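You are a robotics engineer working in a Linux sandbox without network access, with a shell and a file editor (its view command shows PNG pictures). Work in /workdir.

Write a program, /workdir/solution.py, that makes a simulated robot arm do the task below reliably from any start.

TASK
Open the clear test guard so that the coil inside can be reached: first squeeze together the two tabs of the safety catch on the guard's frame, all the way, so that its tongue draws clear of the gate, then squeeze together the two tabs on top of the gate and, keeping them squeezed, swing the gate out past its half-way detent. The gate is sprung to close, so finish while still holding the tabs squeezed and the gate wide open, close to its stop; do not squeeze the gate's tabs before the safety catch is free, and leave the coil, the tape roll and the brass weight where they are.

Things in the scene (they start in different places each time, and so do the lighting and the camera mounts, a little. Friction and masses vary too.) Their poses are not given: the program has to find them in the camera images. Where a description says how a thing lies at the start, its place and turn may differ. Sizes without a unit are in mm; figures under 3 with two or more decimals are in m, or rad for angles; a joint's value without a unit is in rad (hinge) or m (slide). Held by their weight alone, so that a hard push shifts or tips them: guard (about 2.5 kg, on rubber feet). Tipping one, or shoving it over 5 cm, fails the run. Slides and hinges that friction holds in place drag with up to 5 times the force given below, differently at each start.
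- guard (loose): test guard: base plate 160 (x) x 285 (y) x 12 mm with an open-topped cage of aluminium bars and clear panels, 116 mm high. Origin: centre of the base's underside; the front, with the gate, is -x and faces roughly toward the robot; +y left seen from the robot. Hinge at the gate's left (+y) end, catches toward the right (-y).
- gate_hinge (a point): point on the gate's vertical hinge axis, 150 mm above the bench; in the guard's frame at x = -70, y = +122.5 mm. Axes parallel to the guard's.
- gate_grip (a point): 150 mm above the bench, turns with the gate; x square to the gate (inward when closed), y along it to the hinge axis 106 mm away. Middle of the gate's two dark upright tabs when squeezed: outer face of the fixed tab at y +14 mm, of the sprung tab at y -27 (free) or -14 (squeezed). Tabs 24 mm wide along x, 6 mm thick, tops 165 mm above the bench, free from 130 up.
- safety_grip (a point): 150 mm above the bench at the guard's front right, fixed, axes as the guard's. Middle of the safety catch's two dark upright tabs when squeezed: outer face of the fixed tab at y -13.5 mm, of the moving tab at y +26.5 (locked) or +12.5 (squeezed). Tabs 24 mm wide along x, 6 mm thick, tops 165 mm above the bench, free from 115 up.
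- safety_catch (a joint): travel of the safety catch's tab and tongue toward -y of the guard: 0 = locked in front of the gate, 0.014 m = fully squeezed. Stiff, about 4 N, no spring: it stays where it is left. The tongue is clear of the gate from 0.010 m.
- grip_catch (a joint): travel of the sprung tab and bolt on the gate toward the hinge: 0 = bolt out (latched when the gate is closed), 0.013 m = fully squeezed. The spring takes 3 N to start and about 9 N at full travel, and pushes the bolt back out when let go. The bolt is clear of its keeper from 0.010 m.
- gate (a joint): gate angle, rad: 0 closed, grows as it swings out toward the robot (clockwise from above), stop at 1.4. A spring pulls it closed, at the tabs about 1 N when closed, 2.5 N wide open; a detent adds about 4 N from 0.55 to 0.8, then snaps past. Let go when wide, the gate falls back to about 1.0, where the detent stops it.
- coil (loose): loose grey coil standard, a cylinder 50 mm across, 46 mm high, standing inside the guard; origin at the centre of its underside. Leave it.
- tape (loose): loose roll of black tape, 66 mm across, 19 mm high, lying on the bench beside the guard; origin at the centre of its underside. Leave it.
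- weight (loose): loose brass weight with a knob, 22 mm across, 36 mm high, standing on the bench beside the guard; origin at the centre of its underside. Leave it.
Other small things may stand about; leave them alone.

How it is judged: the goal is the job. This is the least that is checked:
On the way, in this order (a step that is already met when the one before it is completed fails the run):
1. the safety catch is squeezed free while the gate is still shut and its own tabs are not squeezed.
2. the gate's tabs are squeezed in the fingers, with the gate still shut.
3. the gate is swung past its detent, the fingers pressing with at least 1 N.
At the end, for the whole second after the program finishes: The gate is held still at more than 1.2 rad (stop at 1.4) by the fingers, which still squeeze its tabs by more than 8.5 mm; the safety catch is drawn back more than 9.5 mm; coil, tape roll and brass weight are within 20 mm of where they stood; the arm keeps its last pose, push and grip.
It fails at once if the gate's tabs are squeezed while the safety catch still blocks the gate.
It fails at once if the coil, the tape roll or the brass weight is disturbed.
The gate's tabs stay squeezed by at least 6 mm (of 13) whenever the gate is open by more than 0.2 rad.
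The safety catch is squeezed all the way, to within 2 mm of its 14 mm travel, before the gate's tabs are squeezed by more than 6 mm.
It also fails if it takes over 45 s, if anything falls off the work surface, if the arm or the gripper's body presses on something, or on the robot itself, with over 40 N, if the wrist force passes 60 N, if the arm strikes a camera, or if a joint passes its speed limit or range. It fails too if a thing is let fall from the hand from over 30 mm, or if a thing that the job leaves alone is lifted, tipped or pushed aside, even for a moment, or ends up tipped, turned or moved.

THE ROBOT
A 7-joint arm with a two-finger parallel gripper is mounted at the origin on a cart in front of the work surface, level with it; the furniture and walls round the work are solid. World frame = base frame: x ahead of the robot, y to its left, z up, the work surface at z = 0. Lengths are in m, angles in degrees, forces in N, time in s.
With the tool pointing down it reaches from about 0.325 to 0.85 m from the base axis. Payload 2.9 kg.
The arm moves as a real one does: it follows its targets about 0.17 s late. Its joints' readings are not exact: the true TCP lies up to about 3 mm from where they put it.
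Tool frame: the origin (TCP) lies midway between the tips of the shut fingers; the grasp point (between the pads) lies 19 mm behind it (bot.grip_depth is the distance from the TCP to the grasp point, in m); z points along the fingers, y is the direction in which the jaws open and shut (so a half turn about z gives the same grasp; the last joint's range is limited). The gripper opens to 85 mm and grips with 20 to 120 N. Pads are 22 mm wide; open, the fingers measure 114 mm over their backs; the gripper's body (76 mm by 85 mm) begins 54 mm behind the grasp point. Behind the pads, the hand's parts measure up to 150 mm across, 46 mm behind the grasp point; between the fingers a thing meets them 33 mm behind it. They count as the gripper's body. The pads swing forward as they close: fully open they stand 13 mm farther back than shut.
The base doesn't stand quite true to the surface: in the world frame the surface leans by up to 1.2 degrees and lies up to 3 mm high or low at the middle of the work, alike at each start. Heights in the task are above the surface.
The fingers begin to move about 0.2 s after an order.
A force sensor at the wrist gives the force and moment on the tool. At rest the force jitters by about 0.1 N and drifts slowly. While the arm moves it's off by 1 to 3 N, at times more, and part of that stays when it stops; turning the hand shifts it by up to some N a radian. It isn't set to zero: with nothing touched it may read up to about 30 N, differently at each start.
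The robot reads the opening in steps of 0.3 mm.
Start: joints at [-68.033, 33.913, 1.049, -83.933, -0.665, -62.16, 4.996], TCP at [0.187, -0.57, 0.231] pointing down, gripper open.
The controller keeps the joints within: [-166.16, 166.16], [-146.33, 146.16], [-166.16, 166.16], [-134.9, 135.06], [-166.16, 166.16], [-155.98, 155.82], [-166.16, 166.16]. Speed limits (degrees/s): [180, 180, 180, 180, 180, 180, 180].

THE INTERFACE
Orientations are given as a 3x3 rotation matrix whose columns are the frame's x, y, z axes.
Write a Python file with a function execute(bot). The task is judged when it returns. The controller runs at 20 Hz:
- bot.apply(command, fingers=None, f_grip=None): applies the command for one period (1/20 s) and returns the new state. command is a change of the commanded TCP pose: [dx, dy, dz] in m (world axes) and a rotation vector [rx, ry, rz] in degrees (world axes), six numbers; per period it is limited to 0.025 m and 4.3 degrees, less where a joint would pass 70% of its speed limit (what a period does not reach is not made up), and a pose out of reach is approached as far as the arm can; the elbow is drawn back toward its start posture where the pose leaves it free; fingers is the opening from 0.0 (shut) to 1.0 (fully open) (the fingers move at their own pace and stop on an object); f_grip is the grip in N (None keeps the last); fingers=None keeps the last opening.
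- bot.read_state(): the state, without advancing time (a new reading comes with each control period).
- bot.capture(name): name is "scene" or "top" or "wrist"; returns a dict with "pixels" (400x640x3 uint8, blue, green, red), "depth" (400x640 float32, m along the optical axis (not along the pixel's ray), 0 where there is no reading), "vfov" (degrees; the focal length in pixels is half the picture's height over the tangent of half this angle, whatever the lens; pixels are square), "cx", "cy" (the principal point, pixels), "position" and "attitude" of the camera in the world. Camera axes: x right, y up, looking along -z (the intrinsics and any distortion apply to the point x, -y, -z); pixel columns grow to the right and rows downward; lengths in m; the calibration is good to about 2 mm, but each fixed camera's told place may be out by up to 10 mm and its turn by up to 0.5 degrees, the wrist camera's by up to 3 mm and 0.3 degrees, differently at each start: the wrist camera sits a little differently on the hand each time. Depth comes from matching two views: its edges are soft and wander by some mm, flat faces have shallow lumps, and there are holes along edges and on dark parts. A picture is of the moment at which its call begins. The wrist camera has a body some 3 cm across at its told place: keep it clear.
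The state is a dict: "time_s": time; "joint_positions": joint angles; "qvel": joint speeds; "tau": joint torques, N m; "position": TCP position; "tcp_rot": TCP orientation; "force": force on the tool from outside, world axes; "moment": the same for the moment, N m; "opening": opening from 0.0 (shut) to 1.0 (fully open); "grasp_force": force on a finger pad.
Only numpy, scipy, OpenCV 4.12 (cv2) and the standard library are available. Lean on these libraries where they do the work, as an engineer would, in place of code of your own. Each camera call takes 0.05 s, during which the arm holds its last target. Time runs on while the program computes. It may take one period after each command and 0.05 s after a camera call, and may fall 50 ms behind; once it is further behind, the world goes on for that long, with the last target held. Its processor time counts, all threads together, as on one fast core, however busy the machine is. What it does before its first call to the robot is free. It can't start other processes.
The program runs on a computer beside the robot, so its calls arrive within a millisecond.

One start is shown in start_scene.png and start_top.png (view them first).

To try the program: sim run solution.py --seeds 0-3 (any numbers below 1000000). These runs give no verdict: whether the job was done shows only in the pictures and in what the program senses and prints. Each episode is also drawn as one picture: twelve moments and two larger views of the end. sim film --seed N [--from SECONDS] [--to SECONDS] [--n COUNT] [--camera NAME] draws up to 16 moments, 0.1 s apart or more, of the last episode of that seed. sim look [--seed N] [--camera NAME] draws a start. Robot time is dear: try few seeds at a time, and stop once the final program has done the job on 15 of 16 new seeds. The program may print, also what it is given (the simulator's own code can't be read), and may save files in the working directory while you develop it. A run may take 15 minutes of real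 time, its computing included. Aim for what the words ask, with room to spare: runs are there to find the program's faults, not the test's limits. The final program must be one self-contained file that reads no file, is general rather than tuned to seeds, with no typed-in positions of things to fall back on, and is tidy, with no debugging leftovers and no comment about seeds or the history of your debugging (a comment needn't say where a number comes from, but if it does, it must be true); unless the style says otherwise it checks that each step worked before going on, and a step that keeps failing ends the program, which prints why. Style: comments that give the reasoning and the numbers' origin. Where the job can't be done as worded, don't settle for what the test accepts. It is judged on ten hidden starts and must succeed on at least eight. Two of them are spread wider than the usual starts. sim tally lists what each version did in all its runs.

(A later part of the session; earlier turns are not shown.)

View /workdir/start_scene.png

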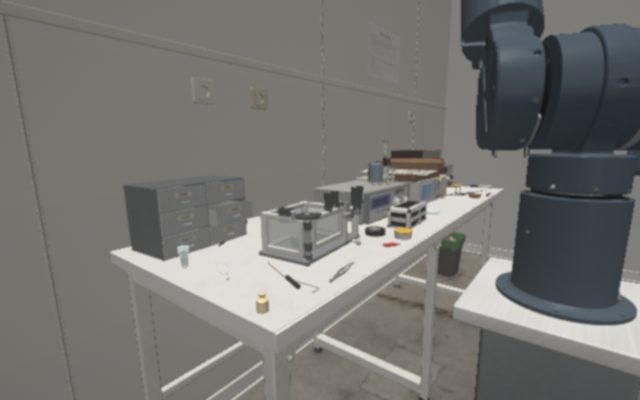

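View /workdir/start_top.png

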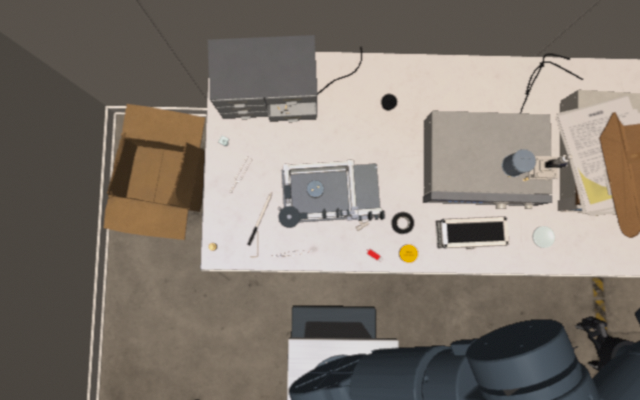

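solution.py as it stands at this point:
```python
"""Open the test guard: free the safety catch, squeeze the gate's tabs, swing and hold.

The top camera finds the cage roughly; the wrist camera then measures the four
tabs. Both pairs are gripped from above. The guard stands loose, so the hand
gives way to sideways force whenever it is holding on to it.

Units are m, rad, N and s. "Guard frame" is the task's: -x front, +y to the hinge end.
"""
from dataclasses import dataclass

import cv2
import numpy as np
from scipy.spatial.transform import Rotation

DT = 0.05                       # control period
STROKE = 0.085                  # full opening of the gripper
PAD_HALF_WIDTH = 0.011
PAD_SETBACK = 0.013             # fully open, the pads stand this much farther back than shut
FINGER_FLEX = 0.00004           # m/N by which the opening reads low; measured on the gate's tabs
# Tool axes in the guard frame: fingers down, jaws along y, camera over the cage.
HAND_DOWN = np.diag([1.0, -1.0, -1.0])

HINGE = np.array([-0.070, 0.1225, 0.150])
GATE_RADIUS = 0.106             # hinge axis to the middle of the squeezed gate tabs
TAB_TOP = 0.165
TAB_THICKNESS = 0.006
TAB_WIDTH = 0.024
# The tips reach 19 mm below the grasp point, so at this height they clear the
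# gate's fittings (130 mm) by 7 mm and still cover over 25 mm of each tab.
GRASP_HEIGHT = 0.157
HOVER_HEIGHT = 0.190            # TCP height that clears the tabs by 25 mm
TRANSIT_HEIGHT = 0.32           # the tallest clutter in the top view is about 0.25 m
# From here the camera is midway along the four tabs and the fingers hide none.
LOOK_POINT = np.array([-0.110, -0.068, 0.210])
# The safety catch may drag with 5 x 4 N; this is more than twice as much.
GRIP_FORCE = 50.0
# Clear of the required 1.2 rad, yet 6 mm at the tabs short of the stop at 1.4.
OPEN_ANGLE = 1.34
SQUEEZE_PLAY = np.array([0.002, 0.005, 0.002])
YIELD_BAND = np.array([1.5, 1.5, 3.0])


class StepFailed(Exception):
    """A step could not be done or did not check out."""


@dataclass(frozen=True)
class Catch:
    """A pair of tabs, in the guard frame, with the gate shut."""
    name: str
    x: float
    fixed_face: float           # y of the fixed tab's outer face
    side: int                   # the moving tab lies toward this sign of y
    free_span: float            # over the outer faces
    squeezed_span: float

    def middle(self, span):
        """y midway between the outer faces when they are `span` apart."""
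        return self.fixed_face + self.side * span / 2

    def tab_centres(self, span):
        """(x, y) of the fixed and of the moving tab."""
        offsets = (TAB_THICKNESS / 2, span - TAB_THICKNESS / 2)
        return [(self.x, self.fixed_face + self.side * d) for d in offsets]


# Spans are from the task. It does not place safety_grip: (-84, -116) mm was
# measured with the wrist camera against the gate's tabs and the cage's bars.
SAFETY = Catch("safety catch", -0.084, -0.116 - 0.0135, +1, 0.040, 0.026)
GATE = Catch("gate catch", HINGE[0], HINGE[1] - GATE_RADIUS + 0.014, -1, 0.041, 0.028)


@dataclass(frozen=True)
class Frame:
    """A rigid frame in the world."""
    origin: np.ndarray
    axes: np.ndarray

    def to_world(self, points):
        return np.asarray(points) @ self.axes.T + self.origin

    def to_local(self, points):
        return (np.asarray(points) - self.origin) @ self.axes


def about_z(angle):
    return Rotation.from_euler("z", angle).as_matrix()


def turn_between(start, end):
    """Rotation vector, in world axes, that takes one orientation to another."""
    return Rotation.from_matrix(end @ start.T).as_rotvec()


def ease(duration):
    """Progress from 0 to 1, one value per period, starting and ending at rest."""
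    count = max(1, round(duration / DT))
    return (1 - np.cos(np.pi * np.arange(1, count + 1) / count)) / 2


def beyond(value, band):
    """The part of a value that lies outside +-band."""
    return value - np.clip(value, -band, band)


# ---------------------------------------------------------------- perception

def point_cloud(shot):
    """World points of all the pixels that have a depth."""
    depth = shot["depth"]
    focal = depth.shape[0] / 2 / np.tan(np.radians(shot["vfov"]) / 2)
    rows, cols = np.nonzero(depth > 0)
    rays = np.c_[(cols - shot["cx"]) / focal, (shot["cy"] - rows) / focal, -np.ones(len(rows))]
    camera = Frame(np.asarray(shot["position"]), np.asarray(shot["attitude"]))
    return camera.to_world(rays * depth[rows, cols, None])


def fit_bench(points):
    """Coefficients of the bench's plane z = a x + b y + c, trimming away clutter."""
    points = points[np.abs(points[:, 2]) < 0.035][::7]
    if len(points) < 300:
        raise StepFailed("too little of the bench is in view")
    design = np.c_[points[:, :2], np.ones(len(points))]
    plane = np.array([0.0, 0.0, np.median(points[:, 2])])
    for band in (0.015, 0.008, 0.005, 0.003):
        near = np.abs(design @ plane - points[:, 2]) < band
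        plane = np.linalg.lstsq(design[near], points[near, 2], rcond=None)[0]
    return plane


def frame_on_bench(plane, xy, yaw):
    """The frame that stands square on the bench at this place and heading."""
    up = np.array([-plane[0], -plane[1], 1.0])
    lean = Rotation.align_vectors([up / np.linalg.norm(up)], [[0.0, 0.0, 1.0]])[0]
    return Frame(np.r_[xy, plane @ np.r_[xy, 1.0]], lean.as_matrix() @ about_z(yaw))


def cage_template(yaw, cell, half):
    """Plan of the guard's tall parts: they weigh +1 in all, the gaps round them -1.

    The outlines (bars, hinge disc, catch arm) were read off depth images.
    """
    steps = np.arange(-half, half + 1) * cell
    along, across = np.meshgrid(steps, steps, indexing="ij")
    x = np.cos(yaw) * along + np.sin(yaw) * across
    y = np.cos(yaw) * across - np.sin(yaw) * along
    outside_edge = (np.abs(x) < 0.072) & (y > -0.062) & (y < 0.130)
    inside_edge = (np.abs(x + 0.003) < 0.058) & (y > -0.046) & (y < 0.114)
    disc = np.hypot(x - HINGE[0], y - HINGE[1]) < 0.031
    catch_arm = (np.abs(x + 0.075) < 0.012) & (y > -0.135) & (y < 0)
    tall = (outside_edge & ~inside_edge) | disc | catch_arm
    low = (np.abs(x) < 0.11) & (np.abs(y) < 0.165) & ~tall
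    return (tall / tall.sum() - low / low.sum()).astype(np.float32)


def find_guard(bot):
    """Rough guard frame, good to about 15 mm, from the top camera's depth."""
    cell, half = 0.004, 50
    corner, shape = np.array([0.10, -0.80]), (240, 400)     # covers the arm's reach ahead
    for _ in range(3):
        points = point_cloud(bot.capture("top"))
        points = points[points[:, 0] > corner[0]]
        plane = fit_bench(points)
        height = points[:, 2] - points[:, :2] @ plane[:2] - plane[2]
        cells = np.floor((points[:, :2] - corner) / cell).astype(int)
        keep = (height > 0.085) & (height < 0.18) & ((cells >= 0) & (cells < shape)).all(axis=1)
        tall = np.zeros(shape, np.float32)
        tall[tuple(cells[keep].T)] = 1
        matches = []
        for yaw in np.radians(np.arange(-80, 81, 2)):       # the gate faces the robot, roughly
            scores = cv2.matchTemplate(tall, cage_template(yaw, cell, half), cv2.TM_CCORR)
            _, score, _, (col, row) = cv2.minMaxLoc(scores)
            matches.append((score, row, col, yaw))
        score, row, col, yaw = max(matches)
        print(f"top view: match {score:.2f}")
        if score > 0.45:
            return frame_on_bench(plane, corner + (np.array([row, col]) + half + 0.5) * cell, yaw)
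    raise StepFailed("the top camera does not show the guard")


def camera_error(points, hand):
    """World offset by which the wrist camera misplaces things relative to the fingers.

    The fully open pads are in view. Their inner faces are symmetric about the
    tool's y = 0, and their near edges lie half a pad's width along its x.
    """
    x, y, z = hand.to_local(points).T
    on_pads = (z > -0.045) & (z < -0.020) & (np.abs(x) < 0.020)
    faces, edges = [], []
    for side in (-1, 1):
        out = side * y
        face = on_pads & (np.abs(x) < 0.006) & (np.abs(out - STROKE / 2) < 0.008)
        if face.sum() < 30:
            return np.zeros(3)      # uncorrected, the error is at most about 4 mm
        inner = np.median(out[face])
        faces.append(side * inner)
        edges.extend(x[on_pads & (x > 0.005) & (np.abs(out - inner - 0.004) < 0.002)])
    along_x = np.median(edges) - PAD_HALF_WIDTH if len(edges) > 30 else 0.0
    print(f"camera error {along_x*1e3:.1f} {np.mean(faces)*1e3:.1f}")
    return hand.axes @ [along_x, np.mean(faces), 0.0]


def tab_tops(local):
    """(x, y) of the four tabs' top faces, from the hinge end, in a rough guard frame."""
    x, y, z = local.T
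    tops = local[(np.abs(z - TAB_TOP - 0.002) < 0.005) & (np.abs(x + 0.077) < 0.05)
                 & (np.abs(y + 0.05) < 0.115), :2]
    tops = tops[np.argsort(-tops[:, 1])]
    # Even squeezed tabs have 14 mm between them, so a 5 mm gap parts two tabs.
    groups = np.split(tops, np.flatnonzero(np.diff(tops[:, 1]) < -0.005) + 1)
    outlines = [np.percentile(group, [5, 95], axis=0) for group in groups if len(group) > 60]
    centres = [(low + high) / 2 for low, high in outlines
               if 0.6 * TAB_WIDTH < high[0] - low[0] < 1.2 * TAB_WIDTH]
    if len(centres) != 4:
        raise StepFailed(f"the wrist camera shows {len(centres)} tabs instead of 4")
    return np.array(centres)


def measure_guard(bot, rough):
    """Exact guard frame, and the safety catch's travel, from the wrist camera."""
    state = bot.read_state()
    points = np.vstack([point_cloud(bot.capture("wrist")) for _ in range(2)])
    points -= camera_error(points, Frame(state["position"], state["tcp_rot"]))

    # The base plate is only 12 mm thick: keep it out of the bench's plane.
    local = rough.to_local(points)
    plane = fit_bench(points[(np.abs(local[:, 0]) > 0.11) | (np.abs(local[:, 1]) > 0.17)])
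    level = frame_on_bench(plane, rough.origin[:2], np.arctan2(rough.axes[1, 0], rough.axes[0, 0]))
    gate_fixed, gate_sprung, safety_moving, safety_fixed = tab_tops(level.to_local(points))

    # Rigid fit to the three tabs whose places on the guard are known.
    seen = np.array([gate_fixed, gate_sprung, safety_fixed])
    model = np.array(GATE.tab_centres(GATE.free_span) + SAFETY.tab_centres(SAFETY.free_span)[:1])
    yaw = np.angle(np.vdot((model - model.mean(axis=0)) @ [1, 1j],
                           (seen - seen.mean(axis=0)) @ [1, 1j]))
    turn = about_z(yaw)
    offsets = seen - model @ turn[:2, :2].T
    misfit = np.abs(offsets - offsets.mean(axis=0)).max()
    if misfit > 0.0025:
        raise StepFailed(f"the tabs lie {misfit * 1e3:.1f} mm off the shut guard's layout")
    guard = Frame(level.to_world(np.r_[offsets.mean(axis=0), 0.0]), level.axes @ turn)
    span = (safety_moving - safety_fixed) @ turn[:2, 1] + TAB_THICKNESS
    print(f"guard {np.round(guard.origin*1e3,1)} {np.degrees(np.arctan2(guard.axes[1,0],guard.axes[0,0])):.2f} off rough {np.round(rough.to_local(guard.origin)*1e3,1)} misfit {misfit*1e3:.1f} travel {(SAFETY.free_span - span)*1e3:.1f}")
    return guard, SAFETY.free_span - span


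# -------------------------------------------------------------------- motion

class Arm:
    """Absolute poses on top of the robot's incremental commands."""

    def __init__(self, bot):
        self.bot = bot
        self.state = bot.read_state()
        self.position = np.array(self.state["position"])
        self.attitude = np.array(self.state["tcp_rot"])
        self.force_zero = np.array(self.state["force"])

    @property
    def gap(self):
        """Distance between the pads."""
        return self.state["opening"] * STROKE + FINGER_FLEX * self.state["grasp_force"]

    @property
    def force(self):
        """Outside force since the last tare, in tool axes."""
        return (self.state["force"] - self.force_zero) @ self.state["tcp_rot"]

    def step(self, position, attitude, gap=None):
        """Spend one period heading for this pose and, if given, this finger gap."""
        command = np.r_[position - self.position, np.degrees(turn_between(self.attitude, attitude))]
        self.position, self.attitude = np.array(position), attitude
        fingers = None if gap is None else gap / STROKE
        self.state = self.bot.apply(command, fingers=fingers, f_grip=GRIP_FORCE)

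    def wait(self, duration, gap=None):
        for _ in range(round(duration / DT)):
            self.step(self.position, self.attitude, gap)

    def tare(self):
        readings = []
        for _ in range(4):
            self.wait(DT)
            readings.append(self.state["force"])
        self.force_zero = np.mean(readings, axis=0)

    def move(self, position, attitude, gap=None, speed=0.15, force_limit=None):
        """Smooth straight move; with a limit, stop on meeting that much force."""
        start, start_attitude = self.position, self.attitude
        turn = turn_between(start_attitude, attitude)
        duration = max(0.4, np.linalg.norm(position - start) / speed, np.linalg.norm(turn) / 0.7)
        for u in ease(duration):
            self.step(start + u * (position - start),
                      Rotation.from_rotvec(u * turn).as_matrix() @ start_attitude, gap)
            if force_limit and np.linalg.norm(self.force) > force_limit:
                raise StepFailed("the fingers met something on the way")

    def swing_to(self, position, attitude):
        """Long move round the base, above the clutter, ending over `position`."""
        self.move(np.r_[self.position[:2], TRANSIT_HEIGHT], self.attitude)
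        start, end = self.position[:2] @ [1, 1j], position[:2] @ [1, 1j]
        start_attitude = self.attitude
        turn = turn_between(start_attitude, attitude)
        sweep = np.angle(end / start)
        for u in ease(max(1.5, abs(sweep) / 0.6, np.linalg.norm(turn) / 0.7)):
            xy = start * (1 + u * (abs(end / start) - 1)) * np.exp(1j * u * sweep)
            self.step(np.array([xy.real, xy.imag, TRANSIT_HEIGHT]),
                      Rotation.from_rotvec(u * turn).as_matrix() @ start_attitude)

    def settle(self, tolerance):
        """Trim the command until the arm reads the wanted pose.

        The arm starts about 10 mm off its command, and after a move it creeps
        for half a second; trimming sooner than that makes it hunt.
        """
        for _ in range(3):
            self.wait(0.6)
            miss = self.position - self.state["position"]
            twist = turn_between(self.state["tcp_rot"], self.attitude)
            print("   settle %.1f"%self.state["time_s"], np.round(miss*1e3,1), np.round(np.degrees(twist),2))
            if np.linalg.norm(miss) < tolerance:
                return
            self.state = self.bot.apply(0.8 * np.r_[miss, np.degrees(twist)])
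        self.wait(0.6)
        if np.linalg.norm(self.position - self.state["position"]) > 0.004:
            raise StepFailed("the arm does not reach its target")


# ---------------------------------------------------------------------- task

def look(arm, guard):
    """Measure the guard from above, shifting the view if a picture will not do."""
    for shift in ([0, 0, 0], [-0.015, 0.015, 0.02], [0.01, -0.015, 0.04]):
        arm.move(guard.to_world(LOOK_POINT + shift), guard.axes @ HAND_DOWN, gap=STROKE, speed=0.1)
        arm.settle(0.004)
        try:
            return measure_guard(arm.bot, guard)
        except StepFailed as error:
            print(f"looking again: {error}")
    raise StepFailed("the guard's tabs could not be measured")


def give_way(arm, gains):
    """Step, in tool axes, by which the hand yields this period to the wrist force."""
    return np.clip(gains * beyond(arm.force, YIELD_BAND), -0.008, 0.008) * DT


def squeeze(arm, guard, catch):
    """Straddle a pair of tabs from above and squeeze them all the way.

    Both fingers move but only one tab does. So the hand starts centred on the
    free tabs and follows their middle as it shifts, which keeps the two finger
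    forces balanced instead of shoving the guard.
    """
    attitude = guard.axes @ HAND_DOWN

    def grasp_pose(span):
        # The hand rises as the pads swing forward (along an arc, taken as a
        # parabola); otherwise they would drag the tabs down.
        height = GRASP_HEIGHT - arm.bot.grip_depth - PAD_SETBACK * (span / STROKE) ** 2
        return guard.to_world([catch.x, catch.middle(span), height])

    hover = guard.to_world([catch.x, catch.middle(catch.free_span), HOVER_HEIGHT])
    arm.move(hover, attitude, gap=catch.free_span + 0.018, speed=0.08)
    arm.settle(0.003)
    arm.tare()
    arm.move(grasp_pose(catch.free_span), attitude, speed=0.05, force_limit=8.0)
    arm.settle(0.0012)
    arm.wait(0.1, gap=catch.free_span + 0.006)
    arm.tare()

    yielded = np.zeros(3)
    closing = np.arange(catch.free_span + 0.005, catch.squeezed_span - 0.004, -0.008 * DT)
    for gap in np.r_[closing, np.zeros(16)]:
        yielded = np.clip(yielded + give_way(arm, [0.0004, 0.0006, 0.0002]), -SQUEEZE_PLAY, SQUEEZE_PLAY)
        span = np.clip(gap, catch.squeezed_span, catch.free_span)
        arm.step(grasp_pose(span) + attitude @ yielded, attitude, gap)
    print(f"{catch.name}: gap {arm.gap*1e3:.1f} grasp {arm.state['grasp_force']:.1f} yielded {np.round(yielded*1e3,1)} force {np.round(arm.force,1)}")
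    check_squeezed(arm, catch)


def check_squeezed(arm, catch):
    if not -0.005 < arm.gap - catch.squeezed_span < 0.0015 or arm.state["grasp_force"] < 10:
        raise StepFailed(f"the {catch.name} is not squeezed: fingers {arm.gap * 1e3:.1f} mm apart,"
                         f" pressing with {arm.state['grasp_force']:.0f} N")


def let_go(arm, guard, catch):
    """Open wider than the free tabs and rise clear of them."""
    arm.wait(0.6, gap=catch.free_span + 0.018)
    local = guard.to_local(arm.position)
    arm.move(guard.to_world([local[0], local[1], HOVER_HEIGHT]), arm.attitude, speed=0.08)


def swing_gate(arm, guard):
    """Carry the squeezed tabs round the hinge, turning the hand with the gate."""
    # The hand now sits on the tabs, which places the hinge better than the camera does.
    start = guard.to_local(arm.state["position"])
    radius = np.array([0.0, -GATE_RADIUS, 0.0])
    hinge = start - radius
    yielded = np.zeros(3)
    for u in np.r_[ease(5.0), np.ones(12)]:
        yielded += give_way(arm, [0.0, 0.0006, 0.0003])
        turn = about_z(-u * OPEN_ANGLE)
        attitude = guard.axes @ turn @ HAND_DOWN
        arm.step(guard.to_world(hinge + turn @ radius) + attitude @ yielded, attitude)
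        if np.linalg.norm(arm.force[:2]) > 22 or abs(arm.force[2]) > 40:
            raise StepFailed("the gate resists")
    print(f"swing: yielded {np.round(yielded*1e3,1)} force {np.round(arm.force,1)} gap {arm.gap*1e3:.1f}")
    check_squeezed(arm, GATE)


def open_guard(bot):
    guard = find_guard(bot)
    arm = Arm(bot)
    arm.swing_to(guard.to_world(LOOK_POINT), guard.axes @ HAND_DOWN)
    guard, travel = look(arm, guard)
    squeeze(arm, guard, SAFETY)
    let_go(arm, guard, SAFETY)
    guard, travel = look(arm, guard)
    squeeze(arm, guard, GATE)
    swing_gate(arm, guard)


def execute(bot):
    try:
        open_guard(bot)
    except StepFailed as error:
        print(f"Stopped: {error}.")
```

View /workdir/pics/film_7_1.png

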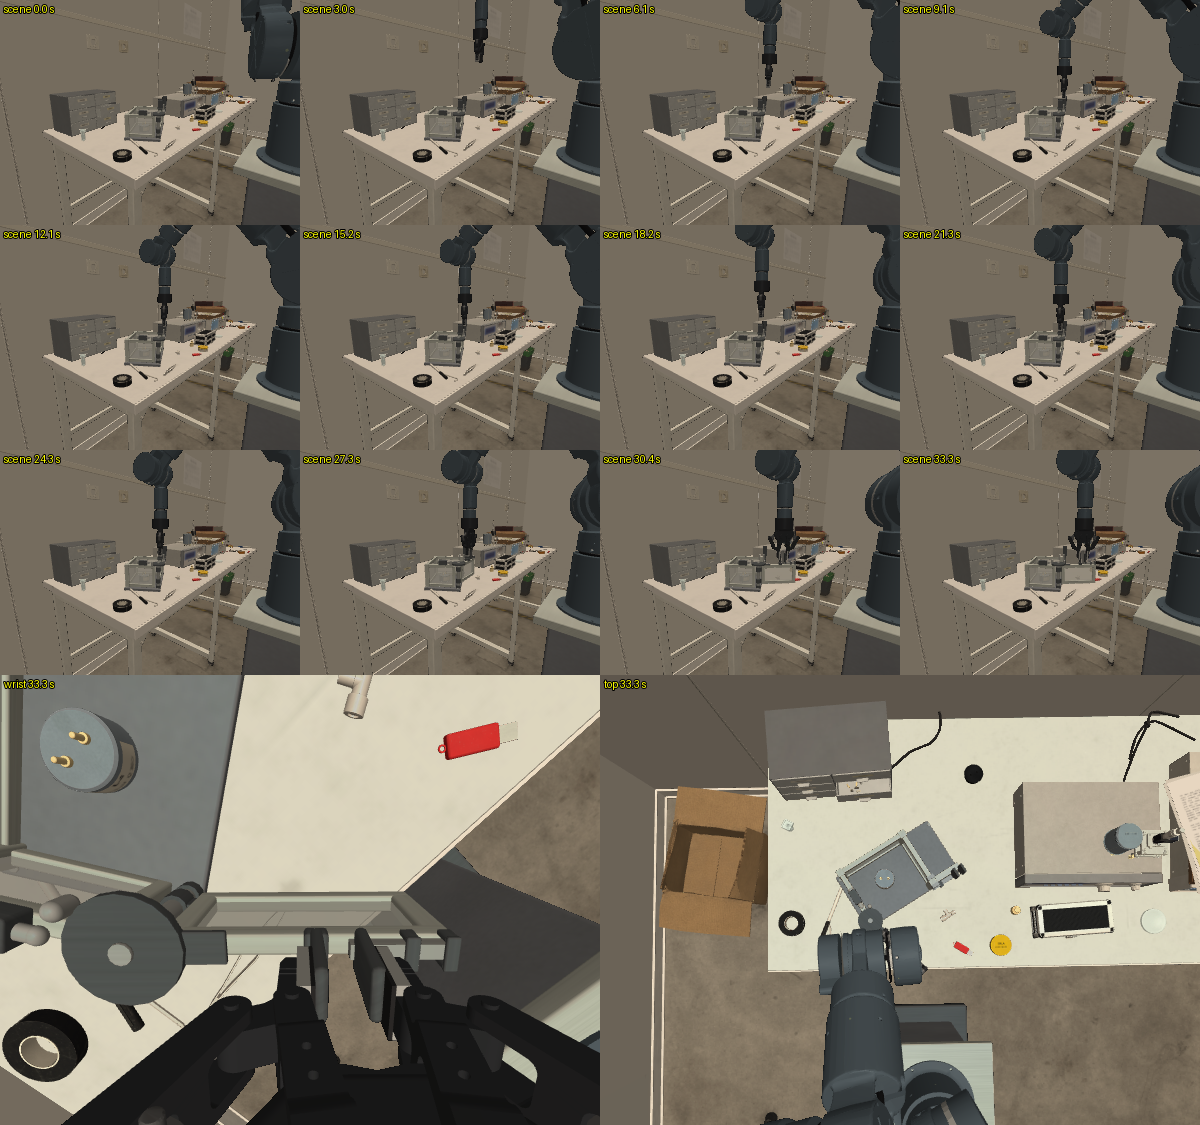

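```bash
cd /workdir; python3 - <<'E'
s=open('solution.py').read()
a=s.index('# ---------------------------------------------------------------------- task')
s=s[:a]+'''# ---------------------------------------------------------------------- task

def look(arm, guard):
    """Measure the guard from above, shifting the view if a picture will not do."""
    for shift in ([0, 0, 0], [-0.015, 0.015, 0.02], [0.01, -0.015, 0.04]):
        arm.move(guard.to_world(LOOK_POINT + shift), guard.axes @ HAND_DOWN, gap=STROKE, speed=0.1)
        arm.settle(0.005)
        try:
            return measure_guard(arm.bot, guard)
        except StepFailed as error:
            print(f"Picture rejected: {error}.")
    raise StepFailed("the guard's tabs could not be measured")


def give_way(force, gain, band):
    """Distance by which the hand yields this period to the force beyond a dead band."""
    excess = force - np.clip(force, -band, band)
    return np.clip(gain * excess, -0.008, 0.008) * DT


def squeeze(arm, guard, catch, start_span):
    """Straddle a pair of tabs from above and squeeze them all the way.

    Both fingers move but only one tab does. So the hand starts centred on the
    tabs as they stand and follows their middle as it shifts, which keeps the two
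    finger forces balanced instead of shoving the guard.
    """
    attitude = guard.axes @ HAND_DOWN

    def grasp_point(span):
        # The hand rises as the pads swing forward (along an arc, taken as a
        # parabola); otherwise they would drag the tabs down.
        height = GRASP_HEIGHT - arm.bot.grip_depth - PAD_SETBACK * (span / STROKE) ** 2
        return guard.to_world([catch.x, catch.middle(span), height])

    hover = guard.to_world([catch.x, catch.middle(start_span), HOVER_HEIGHT])
    arm.move(hover, attitude, gap=catch.free_span + FINGER_ROOM, speed=0.07)
    arm.wait(0.3)
    arm.tare()
    # Moving puts the force reading out by up to 3 N, so 8 N means contact.
    arm.move(grasp_point(start_span), attitude, speed=0.05, force_limit=8.0)
    arm.settle(0.0012)
    arm.wait(0.1, gap=start_span + 0.006)
    arm.tare()

    # Close at 8 mm/s, slowly enough for the arm to keep up, then with the full grip.
    closing = np.arange(start_span + 0.005, catch.squeezed_span - 0.004, -0.008 * DT)
    sideways = 0.0
    for gap in np.r_[closing, np.zeros(12)]:
        sideways += give_way(arm.force[1], SIDE_GAIN, SIDE_BAND)
        span = np.clip(gap, catch.squeezed_span, start_span)
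        arm.step(grasp_point(span) + sideways * attitude[:, 1], attitude, gap)
    print(f"{catch.name}: gap {arm.gap*1e3:.1f} grasp {arm.state['grasp_force']:.1f} yielded {sideways*1e3:.1f} force {np.round(arm.force,1)}")
    check_squeezed(arm, catch)


def check_squeezed(arm, catch):
    """The pads must press on both tabs, within 1.5 mm of the end of their travel."""
    # Under the full grip the safety catch reads up to 2 mm past its stop, hence the -5 mm.
    if not -0.005 < arm.gap - catch.squeezed_span < 0.0015 or arm.state["grasp_force"] < 10:
        raise StepFailed(f"the {catch.name} is not squeezed: fingers {arm.gap * 1e3:.1f} mm apart,"
                         f" pressing with {arm.state['grasp_force']:.0f} N")


def let_go(arm, guard, catch):
    """Open wider than the free tabs and rise clear of them."""
    arm.wait(0.5, gap=catch.free_span + FINGER_ROOM)
    x, y, _ = guard.to_local(arm.position)
    arm.move(guard.to_world([x, y, HOVER_HEIGHT]), arm.attitude, speed=0.08)


def free_safety_catch(arm, guard):
    """Squeeze the safety catch and see that it stayed back. Returns the guard, measured anew."""
    span = SAFETY.free_span
    for _ in range(ATTEMPTS):
        try:
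            squeeze(arm, guard, SAFETY, span)
        except StepFailed as error:
            print(f"Attempt failed: {error}.")
        let_go(arm, guard, SAFETY)
        guard, span = look(arm, guard)
        print(f"Safety catch drawn back {(SAFETY.free_span - span) * 1e3:.1f} mm.")
        if span < SAFETY.squeezed_span + 0.0015:
            return guard
    raise StepFailed("the safety catch does not go all the way back")


def take_gate(arm, guard):
    """Squeeze the gate's tabs and keep hold. Returns the guard frame that was used."""
    for _ in range(ATTEMPTS):
        try:
            squeeze(arm, guard, GATE, GATE.free_span)
            return guard
        except StepFailed as error:
            print(f"Attempt failed: {error}.")
        let_go(arm, guard, GATE)
        guard, _ = look(arm, guard)
    raise StepFailed("the gate's tabs could not be squeezed")


def swing_gate(arm, guard):
    """Carry the squeezed tabs round the hinge, turning the hand with the gate."""
    # The hand sits on the tabs, so where it is places the hinge better than its command does.
    radius = np.array([0.0, -GATE_RADIUS, 0.0])
    hinge = guard.to_local(arm.state["position"]) - radius
    outward, down = 0.0, 0.0
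    for u in np.r_[ease(5.0), np.ones(12)]:
        tangential, radial, vertical = arm.force
        # Spring and detent take about 6.5 N. Three times that is a jam, and would drag the guard.
        if np.hypot(tangential, radial) > 22 or abs(vertical) > 45:
            raise StepFailed(f"the gate resists with {np.linalg.norm(arm.force):.0f} N")
        outward += give_way(radial, SIDE_GAIN, SIDE_BAND)
        # Aim to bear down with 3 N, and hardly ever rise: joints at rest stick, so
        # an upward command would pile up and then lift the guard's front.
        down = np.clip(down + give_way(vertical + 3.0, SIDE_GAIN / 2, 3.0), -0.0005, 0.003)
        turn = about_z(-u * OPEN_ANGLE)
        attitude = guard.axes @ turn @ HAND_DOWN
        arm.step(guard.to_world(hinge + turn @ radius) + attitude @ [0, outward, down], attitude)
        check_squeezed(arm, GATE)
    arm.wait(0.5)
    print(f"swing: yielded {outward*1e3:.1f} {down*1e3:.1f} force {np.round(arm.force,1)} gap {arm.gap*1e3:.1f}")


def check_open(arm, guard):
    """The gate's angle is the held tabs' bearing from the hinge, less any turn of the guard."""
    check_squeezed(arm, GATE)
    x, y, _ = HINGE - guard.to_local(arm.state["position"])
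    angle = np.arctan2(x, y) + guard_turn(arm.bot, guard)
    if angle < 1.25:
        raise StepFailed(f"the gate is only {angle:.2f} rad open")
    print(f"Holding the gate open at {angle:.2f} rad, tabs {arm.gap * 1e3:.1f} mm across.")


def execute(bot):
    try:
        guard = find_guard(bot)
        arm = Arm(bot)
        arm.travel(guard.to_world(LOOK_POINT), guard.axes @ HAND_DOWN)
        guard, _ = look(arm, guard)
        guard = free_safety_catch(arm, guard)
        guard = take_gate(arm, guard)
        swing_gate(arm, guard)
        check_open(arm, guard)
    except StepFailed as error:
        print(f"Stopped: {error}.")
'''
s=s.replace("def swing_to(","def travel(")
s=s.replace('''SQUEEZE_PLAY = np.array([0.002, 0.005, 0.002])
YIELD_BAND = np.array([1.5, 1.5, 3.0])
''','''FINGER_ROOM = 0.024             # extra opening on the way down: 12 mm beside either tab
# Yielding sideways, in m/s per N. The arm gives about 4 N/mm, so the force decays
# in 0.4 s: twice the arm's lag, which keeps the loop calm.
SIDE_GAIN = 0.0006
SIDE_BAND = 1.5                 # about the force sensor's error while moving
ATTEMPTS = 2                    # a third would not fit into the 45 s
''')
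a=s.index('def beyond');b=s.index('# ---------------------------------------------------------------- perception')
s=s[:a]+s[b:]
s=s.replace("    return guard, SAFETY.free_span - span\n",'''    return guard, span


def guard_turn(bot, guard):
    """How far the guard has turned since it was measured, by its base plate's front edge.

    With the gate open, the wrist camera sees this edge through the doorway.
    """
    x, y, z = guard.to_local(point_cloud(bot.capture("wrist"))).T
    on_plate = (np.abs(z - 0.012) < 0.004) & (np.abs(x + 0.06) < 0.04)
    edge = []
    for strip in np.arange(-0.030, 0.090, 0.005):
        xs = x[on_plate & (np.abs(y - strip) < 0.0025)]
        if len(xs) > 60:
            edge.append((np.percentile(xs, 2), strip))
    if len(edge) < 10:
        raise StepFailed("the base plate is not in view to confirm the gate's angle")
    xs, ys = np.transpose(edge)
    print("edge",len(edge),np.round(np.median(xs)*1e3,1),np.round(-np.degrees(np.arctan(theilslopes(xs, ys).slope)),2))
    return -np.arctan(theilslopes(xs, ys).slope)
''').replace("and the safety catch's travel,","and the span over the safety catch's tabs,")
s=s.replace("from scipy.spatial.transform import Rotation\n","from scipy.spatial.transform import Rotation\nfrom scipy.stats import theilslopes\n")
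open('solution.py','w').write(s)
E
cat > summ.py <<'E'
import pickle,sys,numpy as np,cv2
np.set_printoptions(suppress=True,linewidth=200,precision=1,floatmode='fixed')
ims=[]
for f in sys.argv[1:]:
    L,C=pickle.load(open(f,'rb'))
    t=np.array([s['time_s'] for _,_,s in L]);g=np.array([s['grasp_force'] for _,_,s in L])
    on=np.flatnonzero(np.diff((g>0.5)*1)==1);off=np.r_[np.flatnonzero(np.diff((g>0.5)*1)==-1),len(g)-1]
    out=f
    for a,b in zip(on,off):
        if b-a<10:continue
        F0=np.mean([s['force'] for _,_,s in L[a-8:a-3]],0)
        F=np.array([(s['force']-F0)@s['tcp_rot'] for _,_,s in L[a:b]])
        turn=np.array([np.arccos(min(1,s['tcp_rot'][:,0]@L[a][2]['tcp_rot'][:,0])) for _,_,s in L[a:b]])
        z=np.array([(s['position']-L[a][2]['position'])@L[a][2]['tcp_rot'][:,2] for _,_,s in L[a:b]])*1e3
        k=turn<.02
        out+=f'\n   squeeze F {F[k].min(0)}..{F[k].max(0)} slide {np.median(g[a:a+25]):.0f}N'
        if (~k).any():out+=f' | swing F {F[~k].min(0)}..{F[~k].max(0)} z {z[~k].min():.1f}..{z[~k].max():.1f} end wobble {np.ptp([s["position"] for _,_,s in L[-20:]],axis=0)*1e3} q {np.round(L[-1][2]["joint_positions"])}'
    print(out);ims.append(np.hstack([C[-3][1]['pixels'],C[0][1]['pixels'][:,180:500],C[-2][1]['pixels'][:,180:500]]))
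cv2.imwrite('m.png',np.vstack(ims))
E
cat solution.py wrap_tail.py > dev.py; rm d/log*; sim run dev.py --seeds 2-5 | tee o.txt; python3 summ.py $(grep -o 'd/log.*pkl' o.txt)
```

View /workdir/m.png

```text
seed 2: ran (26.42 s, 0.27 s of it while the program computed)
  peaks (forces smoothed over 0.04 s; joint_speed as a share of its limit): {'wrist_N': 45.27, 'joint_speed': 0.23}
  printed:
    top view: match 0.72
       settle 4.5 [ 8.9 16.4 -7.5] [-0.05  0.81  0.03]
       settle 5.1 [-0.6  3.4 -3.2] [-0.02  0.49  0.13]
    camera error -2.4 0.8
    guard [635.7  51.4  -1.4] 5.83 off rough [-10.5  -1.5  -8.1] misfit 0.8 travel 1.9
       settle 8.2 [ 1.6  3.2 -1.8] [-0.02  0.19  0.02]
       settle 8.9 [-2.2  0.8 -1.1] [0.   0.37 0.  ]
       settle 9.5 [ 0.4  0.1 -0.2] [-0.   -0.1   0.05]
    safety catch: gap 24.3 grasp 49.7 yielded -0.5 force [ 2.6 -4.9 10.5]
       settle 15.7 [ 0.7  0.4 -0.9] [-0.   -0.11  0.04]
    camera error -2.3 0.8
    guard [635.4  50.5  -1.4] 6.06 off rough [-0.4 -0.9  0. ] misfit 0.6 travel 14.0
    Safety catch drawn back 14.0 mm.
       settle 19.3 [ 0.4  0.3 -0.5] [-0.01 -0.09  0.03]
    gate catch: gap 28.0 grasp 47.9 yielded -1.8 force [ -2.8  -3.5 -19.9]
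    Stopped: the gate resists with 46 N.
    d/log_85380.pkl
seed 3: ran (34.48 s, 0.28 s of it while the program computed)
  peaks (forces smoothed over 0.04 s; joint_speed as a share of its limit): {'wrist_N': 22.5, 'joint_speed': 0.2}
  printed:
    top view: match 0.69
       settle 4.8 [ 0.7  4.8 -7.6] [-0.28  0.79  0.01]
       settle 5.4 [-2.3  0.9 -2.5] [-0.08  0.45  0.08]
    camera error -0.2 0.7
    guard [574.2  74.6  -0.9] 20.54 off rough [-0.6  9.4 -5.1] misfit 0.7 travel 1.8
       settle 8.5 [ 0.3  0.9 -1.6] [-0.07  0.14  0.02]
       settle 9.2 [-1.9  0.2 -0.9] [-0.01  0.24  0.  ]
       settle 9.8 [-1.9  0.1 -0.4] [ 0.    0.23 -0.  ]
    safety catch: gap 24.5 grasp 49.2 yielded 4.0 force [-0.   1.9 -5.9]
       settle 16.6 [ 1.3  0.3 -0.9] [-0.01 -0.15  0.05]
    camera error -0.1 0.7
    guard [573.9  74.4  -0.9] 20.49 off rough [-0.3 -0.1  0. ] misfit 0.5 travel 14.1
    Safety catch drawn back 14.1 mm.
       settle 20.3 [ 1.3 -0.2 -0.4] [-0.02 -0.17 -0.01]
       settle 20.9 [1.1 0.7 1. ] [-0.   -0.15  0.11]
       settle 21.6 [ 1.3 -0.3  0.8] [ 0.03 -0.14 -0.08]
    gate catch: gap 28.0 grasp 48.0 yielded -2.3 force [ -4.5  -3.2 -18.2]
    swing: yielded 2.0 1.9 force [ 9.4 -0.9 -3.9] gap 27.8
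    edge 24 -78.2 -0.72
    Holding the gate open at 1.33 rad, tabs 27.8 mm across.
    d/log_33026.pkl
seed 4: ran (32.19 s, 0.29 s of it while the program computed)
  peaks (forces smoothed over 0.04 s; joint_speed as a share of its limit): {'wrist_N': 42.6, 'joint_speed': 0.22}
  printed:
    top view: match 0.68
       settle 4.9 [ 9.9 18.8 -7.5] [-0.08  0.81  0.02]
       settle 5.5 [-0.2  3.7 -2.9] [-0.05  0.43  0.13]
    camera error 0.4 0.5
    guard [666.6 107.4  -4. ] 10.27 off rough [-0.4 -6.7 11.9] misfit 0.8 travel 2.3
       settle 8.8 [ 1.6  3.7 -1.8] [-0.04  0.19  0.02]
       settle 9.4 [-2.1  0.6 -0.9] [-0.04  0.38  0.01]
       settle 10.1 [ 0.6  0.2 -0.2] [ 0.01 -0.12  0.06]
    safety catch: gap 24.8 grasp 49.0 yielded 5.4 force [-5.8  3.6 -8.9]
       settle 16.3 [ 0.8  0.5 -0.8] [ 0.02 -0.13  0.04]
    camera error 0.4 0.5
    guard [666.8 106.9  -4. ] 10.14 off rough [ 0.1 -0.4  0.1] misfit 0.4 travel 14.0
    Safety catch drawn back 14.0 mm.
       settle 19.9 [ 0.6 -0.2 -0.5] [ 0.02 -0.12 -0.03]
    gate catch: gap 28.2 grasp 47.8 yielded -1.5 force [ -3.4  -1.9 -22.2]
    swing: yielded 0.3 -0.5 force [  0.5  -2.  -15.8] gap 28.0
    edge 23 -78.9 -0.34
    Holding the gate open at 1.35 rad, tabs 28.0 mm across.
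    d/log_13330.pkl
seed 5: ran (27.51 s, 0.26 s of it while the program computed)
  peaks (forces smoothed over 0.04 s; joint_speed as a share of its limit): {'wrist_N': 46.8, 'joint_speed': 0.24}
  printed:
    top view: match 0.72
       settle 5.2 [11.5 27.4 -7.4] [0.24 0.78 0.02]
       settle 5.9 [ 0.3  3.4 -2.4] [-0.11  0.36  0.02]
    camera error 1.7 1.6
    guard [651.6 239.6  -4.9] -5.34 off rough [-2.1 -2.7  0.6] misfit 0.2 travel 1.1
       settle 9.1 [ 1.8  5.2 -1.9] [-0.    0.2   0.02]
       settle 9.7 [-1.6  0.4 -1. ] [-0.08  0.29  0.03]
       settle 10.4 [ 0.2  0.2 -0.3] [ 0.02 -0.06  0.  ]
    safety catch: gap 24.8 grasp 48.3 yielded 6.2 force [ -8.9   4.7 -17.7]
       settle 16.6 [ 0.3  1.2 -0.2] [ 0.06 -0.08  0.05]
    camera error 1.6 1.3
    guard [651.7 239.3  -4.8] -5.31 off rough [ 0.1 -0.4  0.1] misfit 0.1 travel 13.8
    Safety catch drawn back 13.8 mm.
       settle 20.3 [ 0.2  0.4 -0.3] [ 0.02 -0.07  0.  ]
    gate catch: gap 28.3 grasp 48.0 yielded -5.1 force [ -5.   -2.3 -18. ]
    Stopped: the gate resists with 47 N.
    d/log_60886.pkl
seed 2 drawn, picture: /workdir/pics/film_11_2.png
seed 3 drawn, picture: /workdir/pics/film_11_3.png
seed 4 drawn, picture: /workdir/pics/film_11_4.png
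seed 5 drawn, picture: /workdir/pics/film_11_5.png
4 run
d/log_85380.pkl
   squeeze F [-1.7 -6.3 -0.0]..[ 2.9  5.8 12.7] slide 14N
   squeeze F [ -3.3  -5.7 -21.9]..[-0.1  0.1  0.0] slide 5N | swing F [ -5.5  -3.5 -45.2]..[ -0.8  -2.6 -21.8] z -1.2..-0.9 end wobble [3.5 0.0 0.1] q [ 14.0  38.0  -4.0 -95.0   3.0 -47.0  10.0]
d/log_33026.pkl
   squeeze F [-2.5 -6.5 -7.4]..[ 3.0 10.3  2.1] slide 15N
   squeeze F [ -5.3  -5.3 -21.0]..[ 0.1  1.3 -0.0] slide 6N | swing F [-6.1 -4.6 -8.1]..[ 9.6  4.2 18.0] z -2.7..-1.5 end wobble [0.0 0.0 0.0] q [  35.0   29.0  -16.0 -117.0   13.0  -36.0   67.0]
d/log_13330.pkl
   squeeze F [-5.7  0.4 -9.0]..[0.4 9.9 3.9] slide 7N
   squeeze F [ -3.6  -6.0 -23.3]..[-0.1 -0.1  0.0] slide 5N | swing F [ -9.2  -4.4 -42.5]..[  0.4   4.2 -15.3] z -1.3..-0.2 end wobble [0.0 0.0 0.0] q [  32.0   37.0   -9.0 -101.0    8.0  -44.0   85.0]
d/log_60886.pkl
   squeeze F [ -8.9   0.3 -17.5]..[-0.2  9.8 -0.4] slide 14N
   squeeze F [ -6.5 -10.1 -19.0]..[ 1.2  1.8 -0.1] slide 8N | swing F [ -7.6  -3.1 -46.1]..[ -5.6   0.7 -16.8] z -1.0..-0.7 end wobble [3.9 0.8 0.1] q [ 30.0  44.0   0.0 -83.0  -1.0 -54.0  45.0]
```

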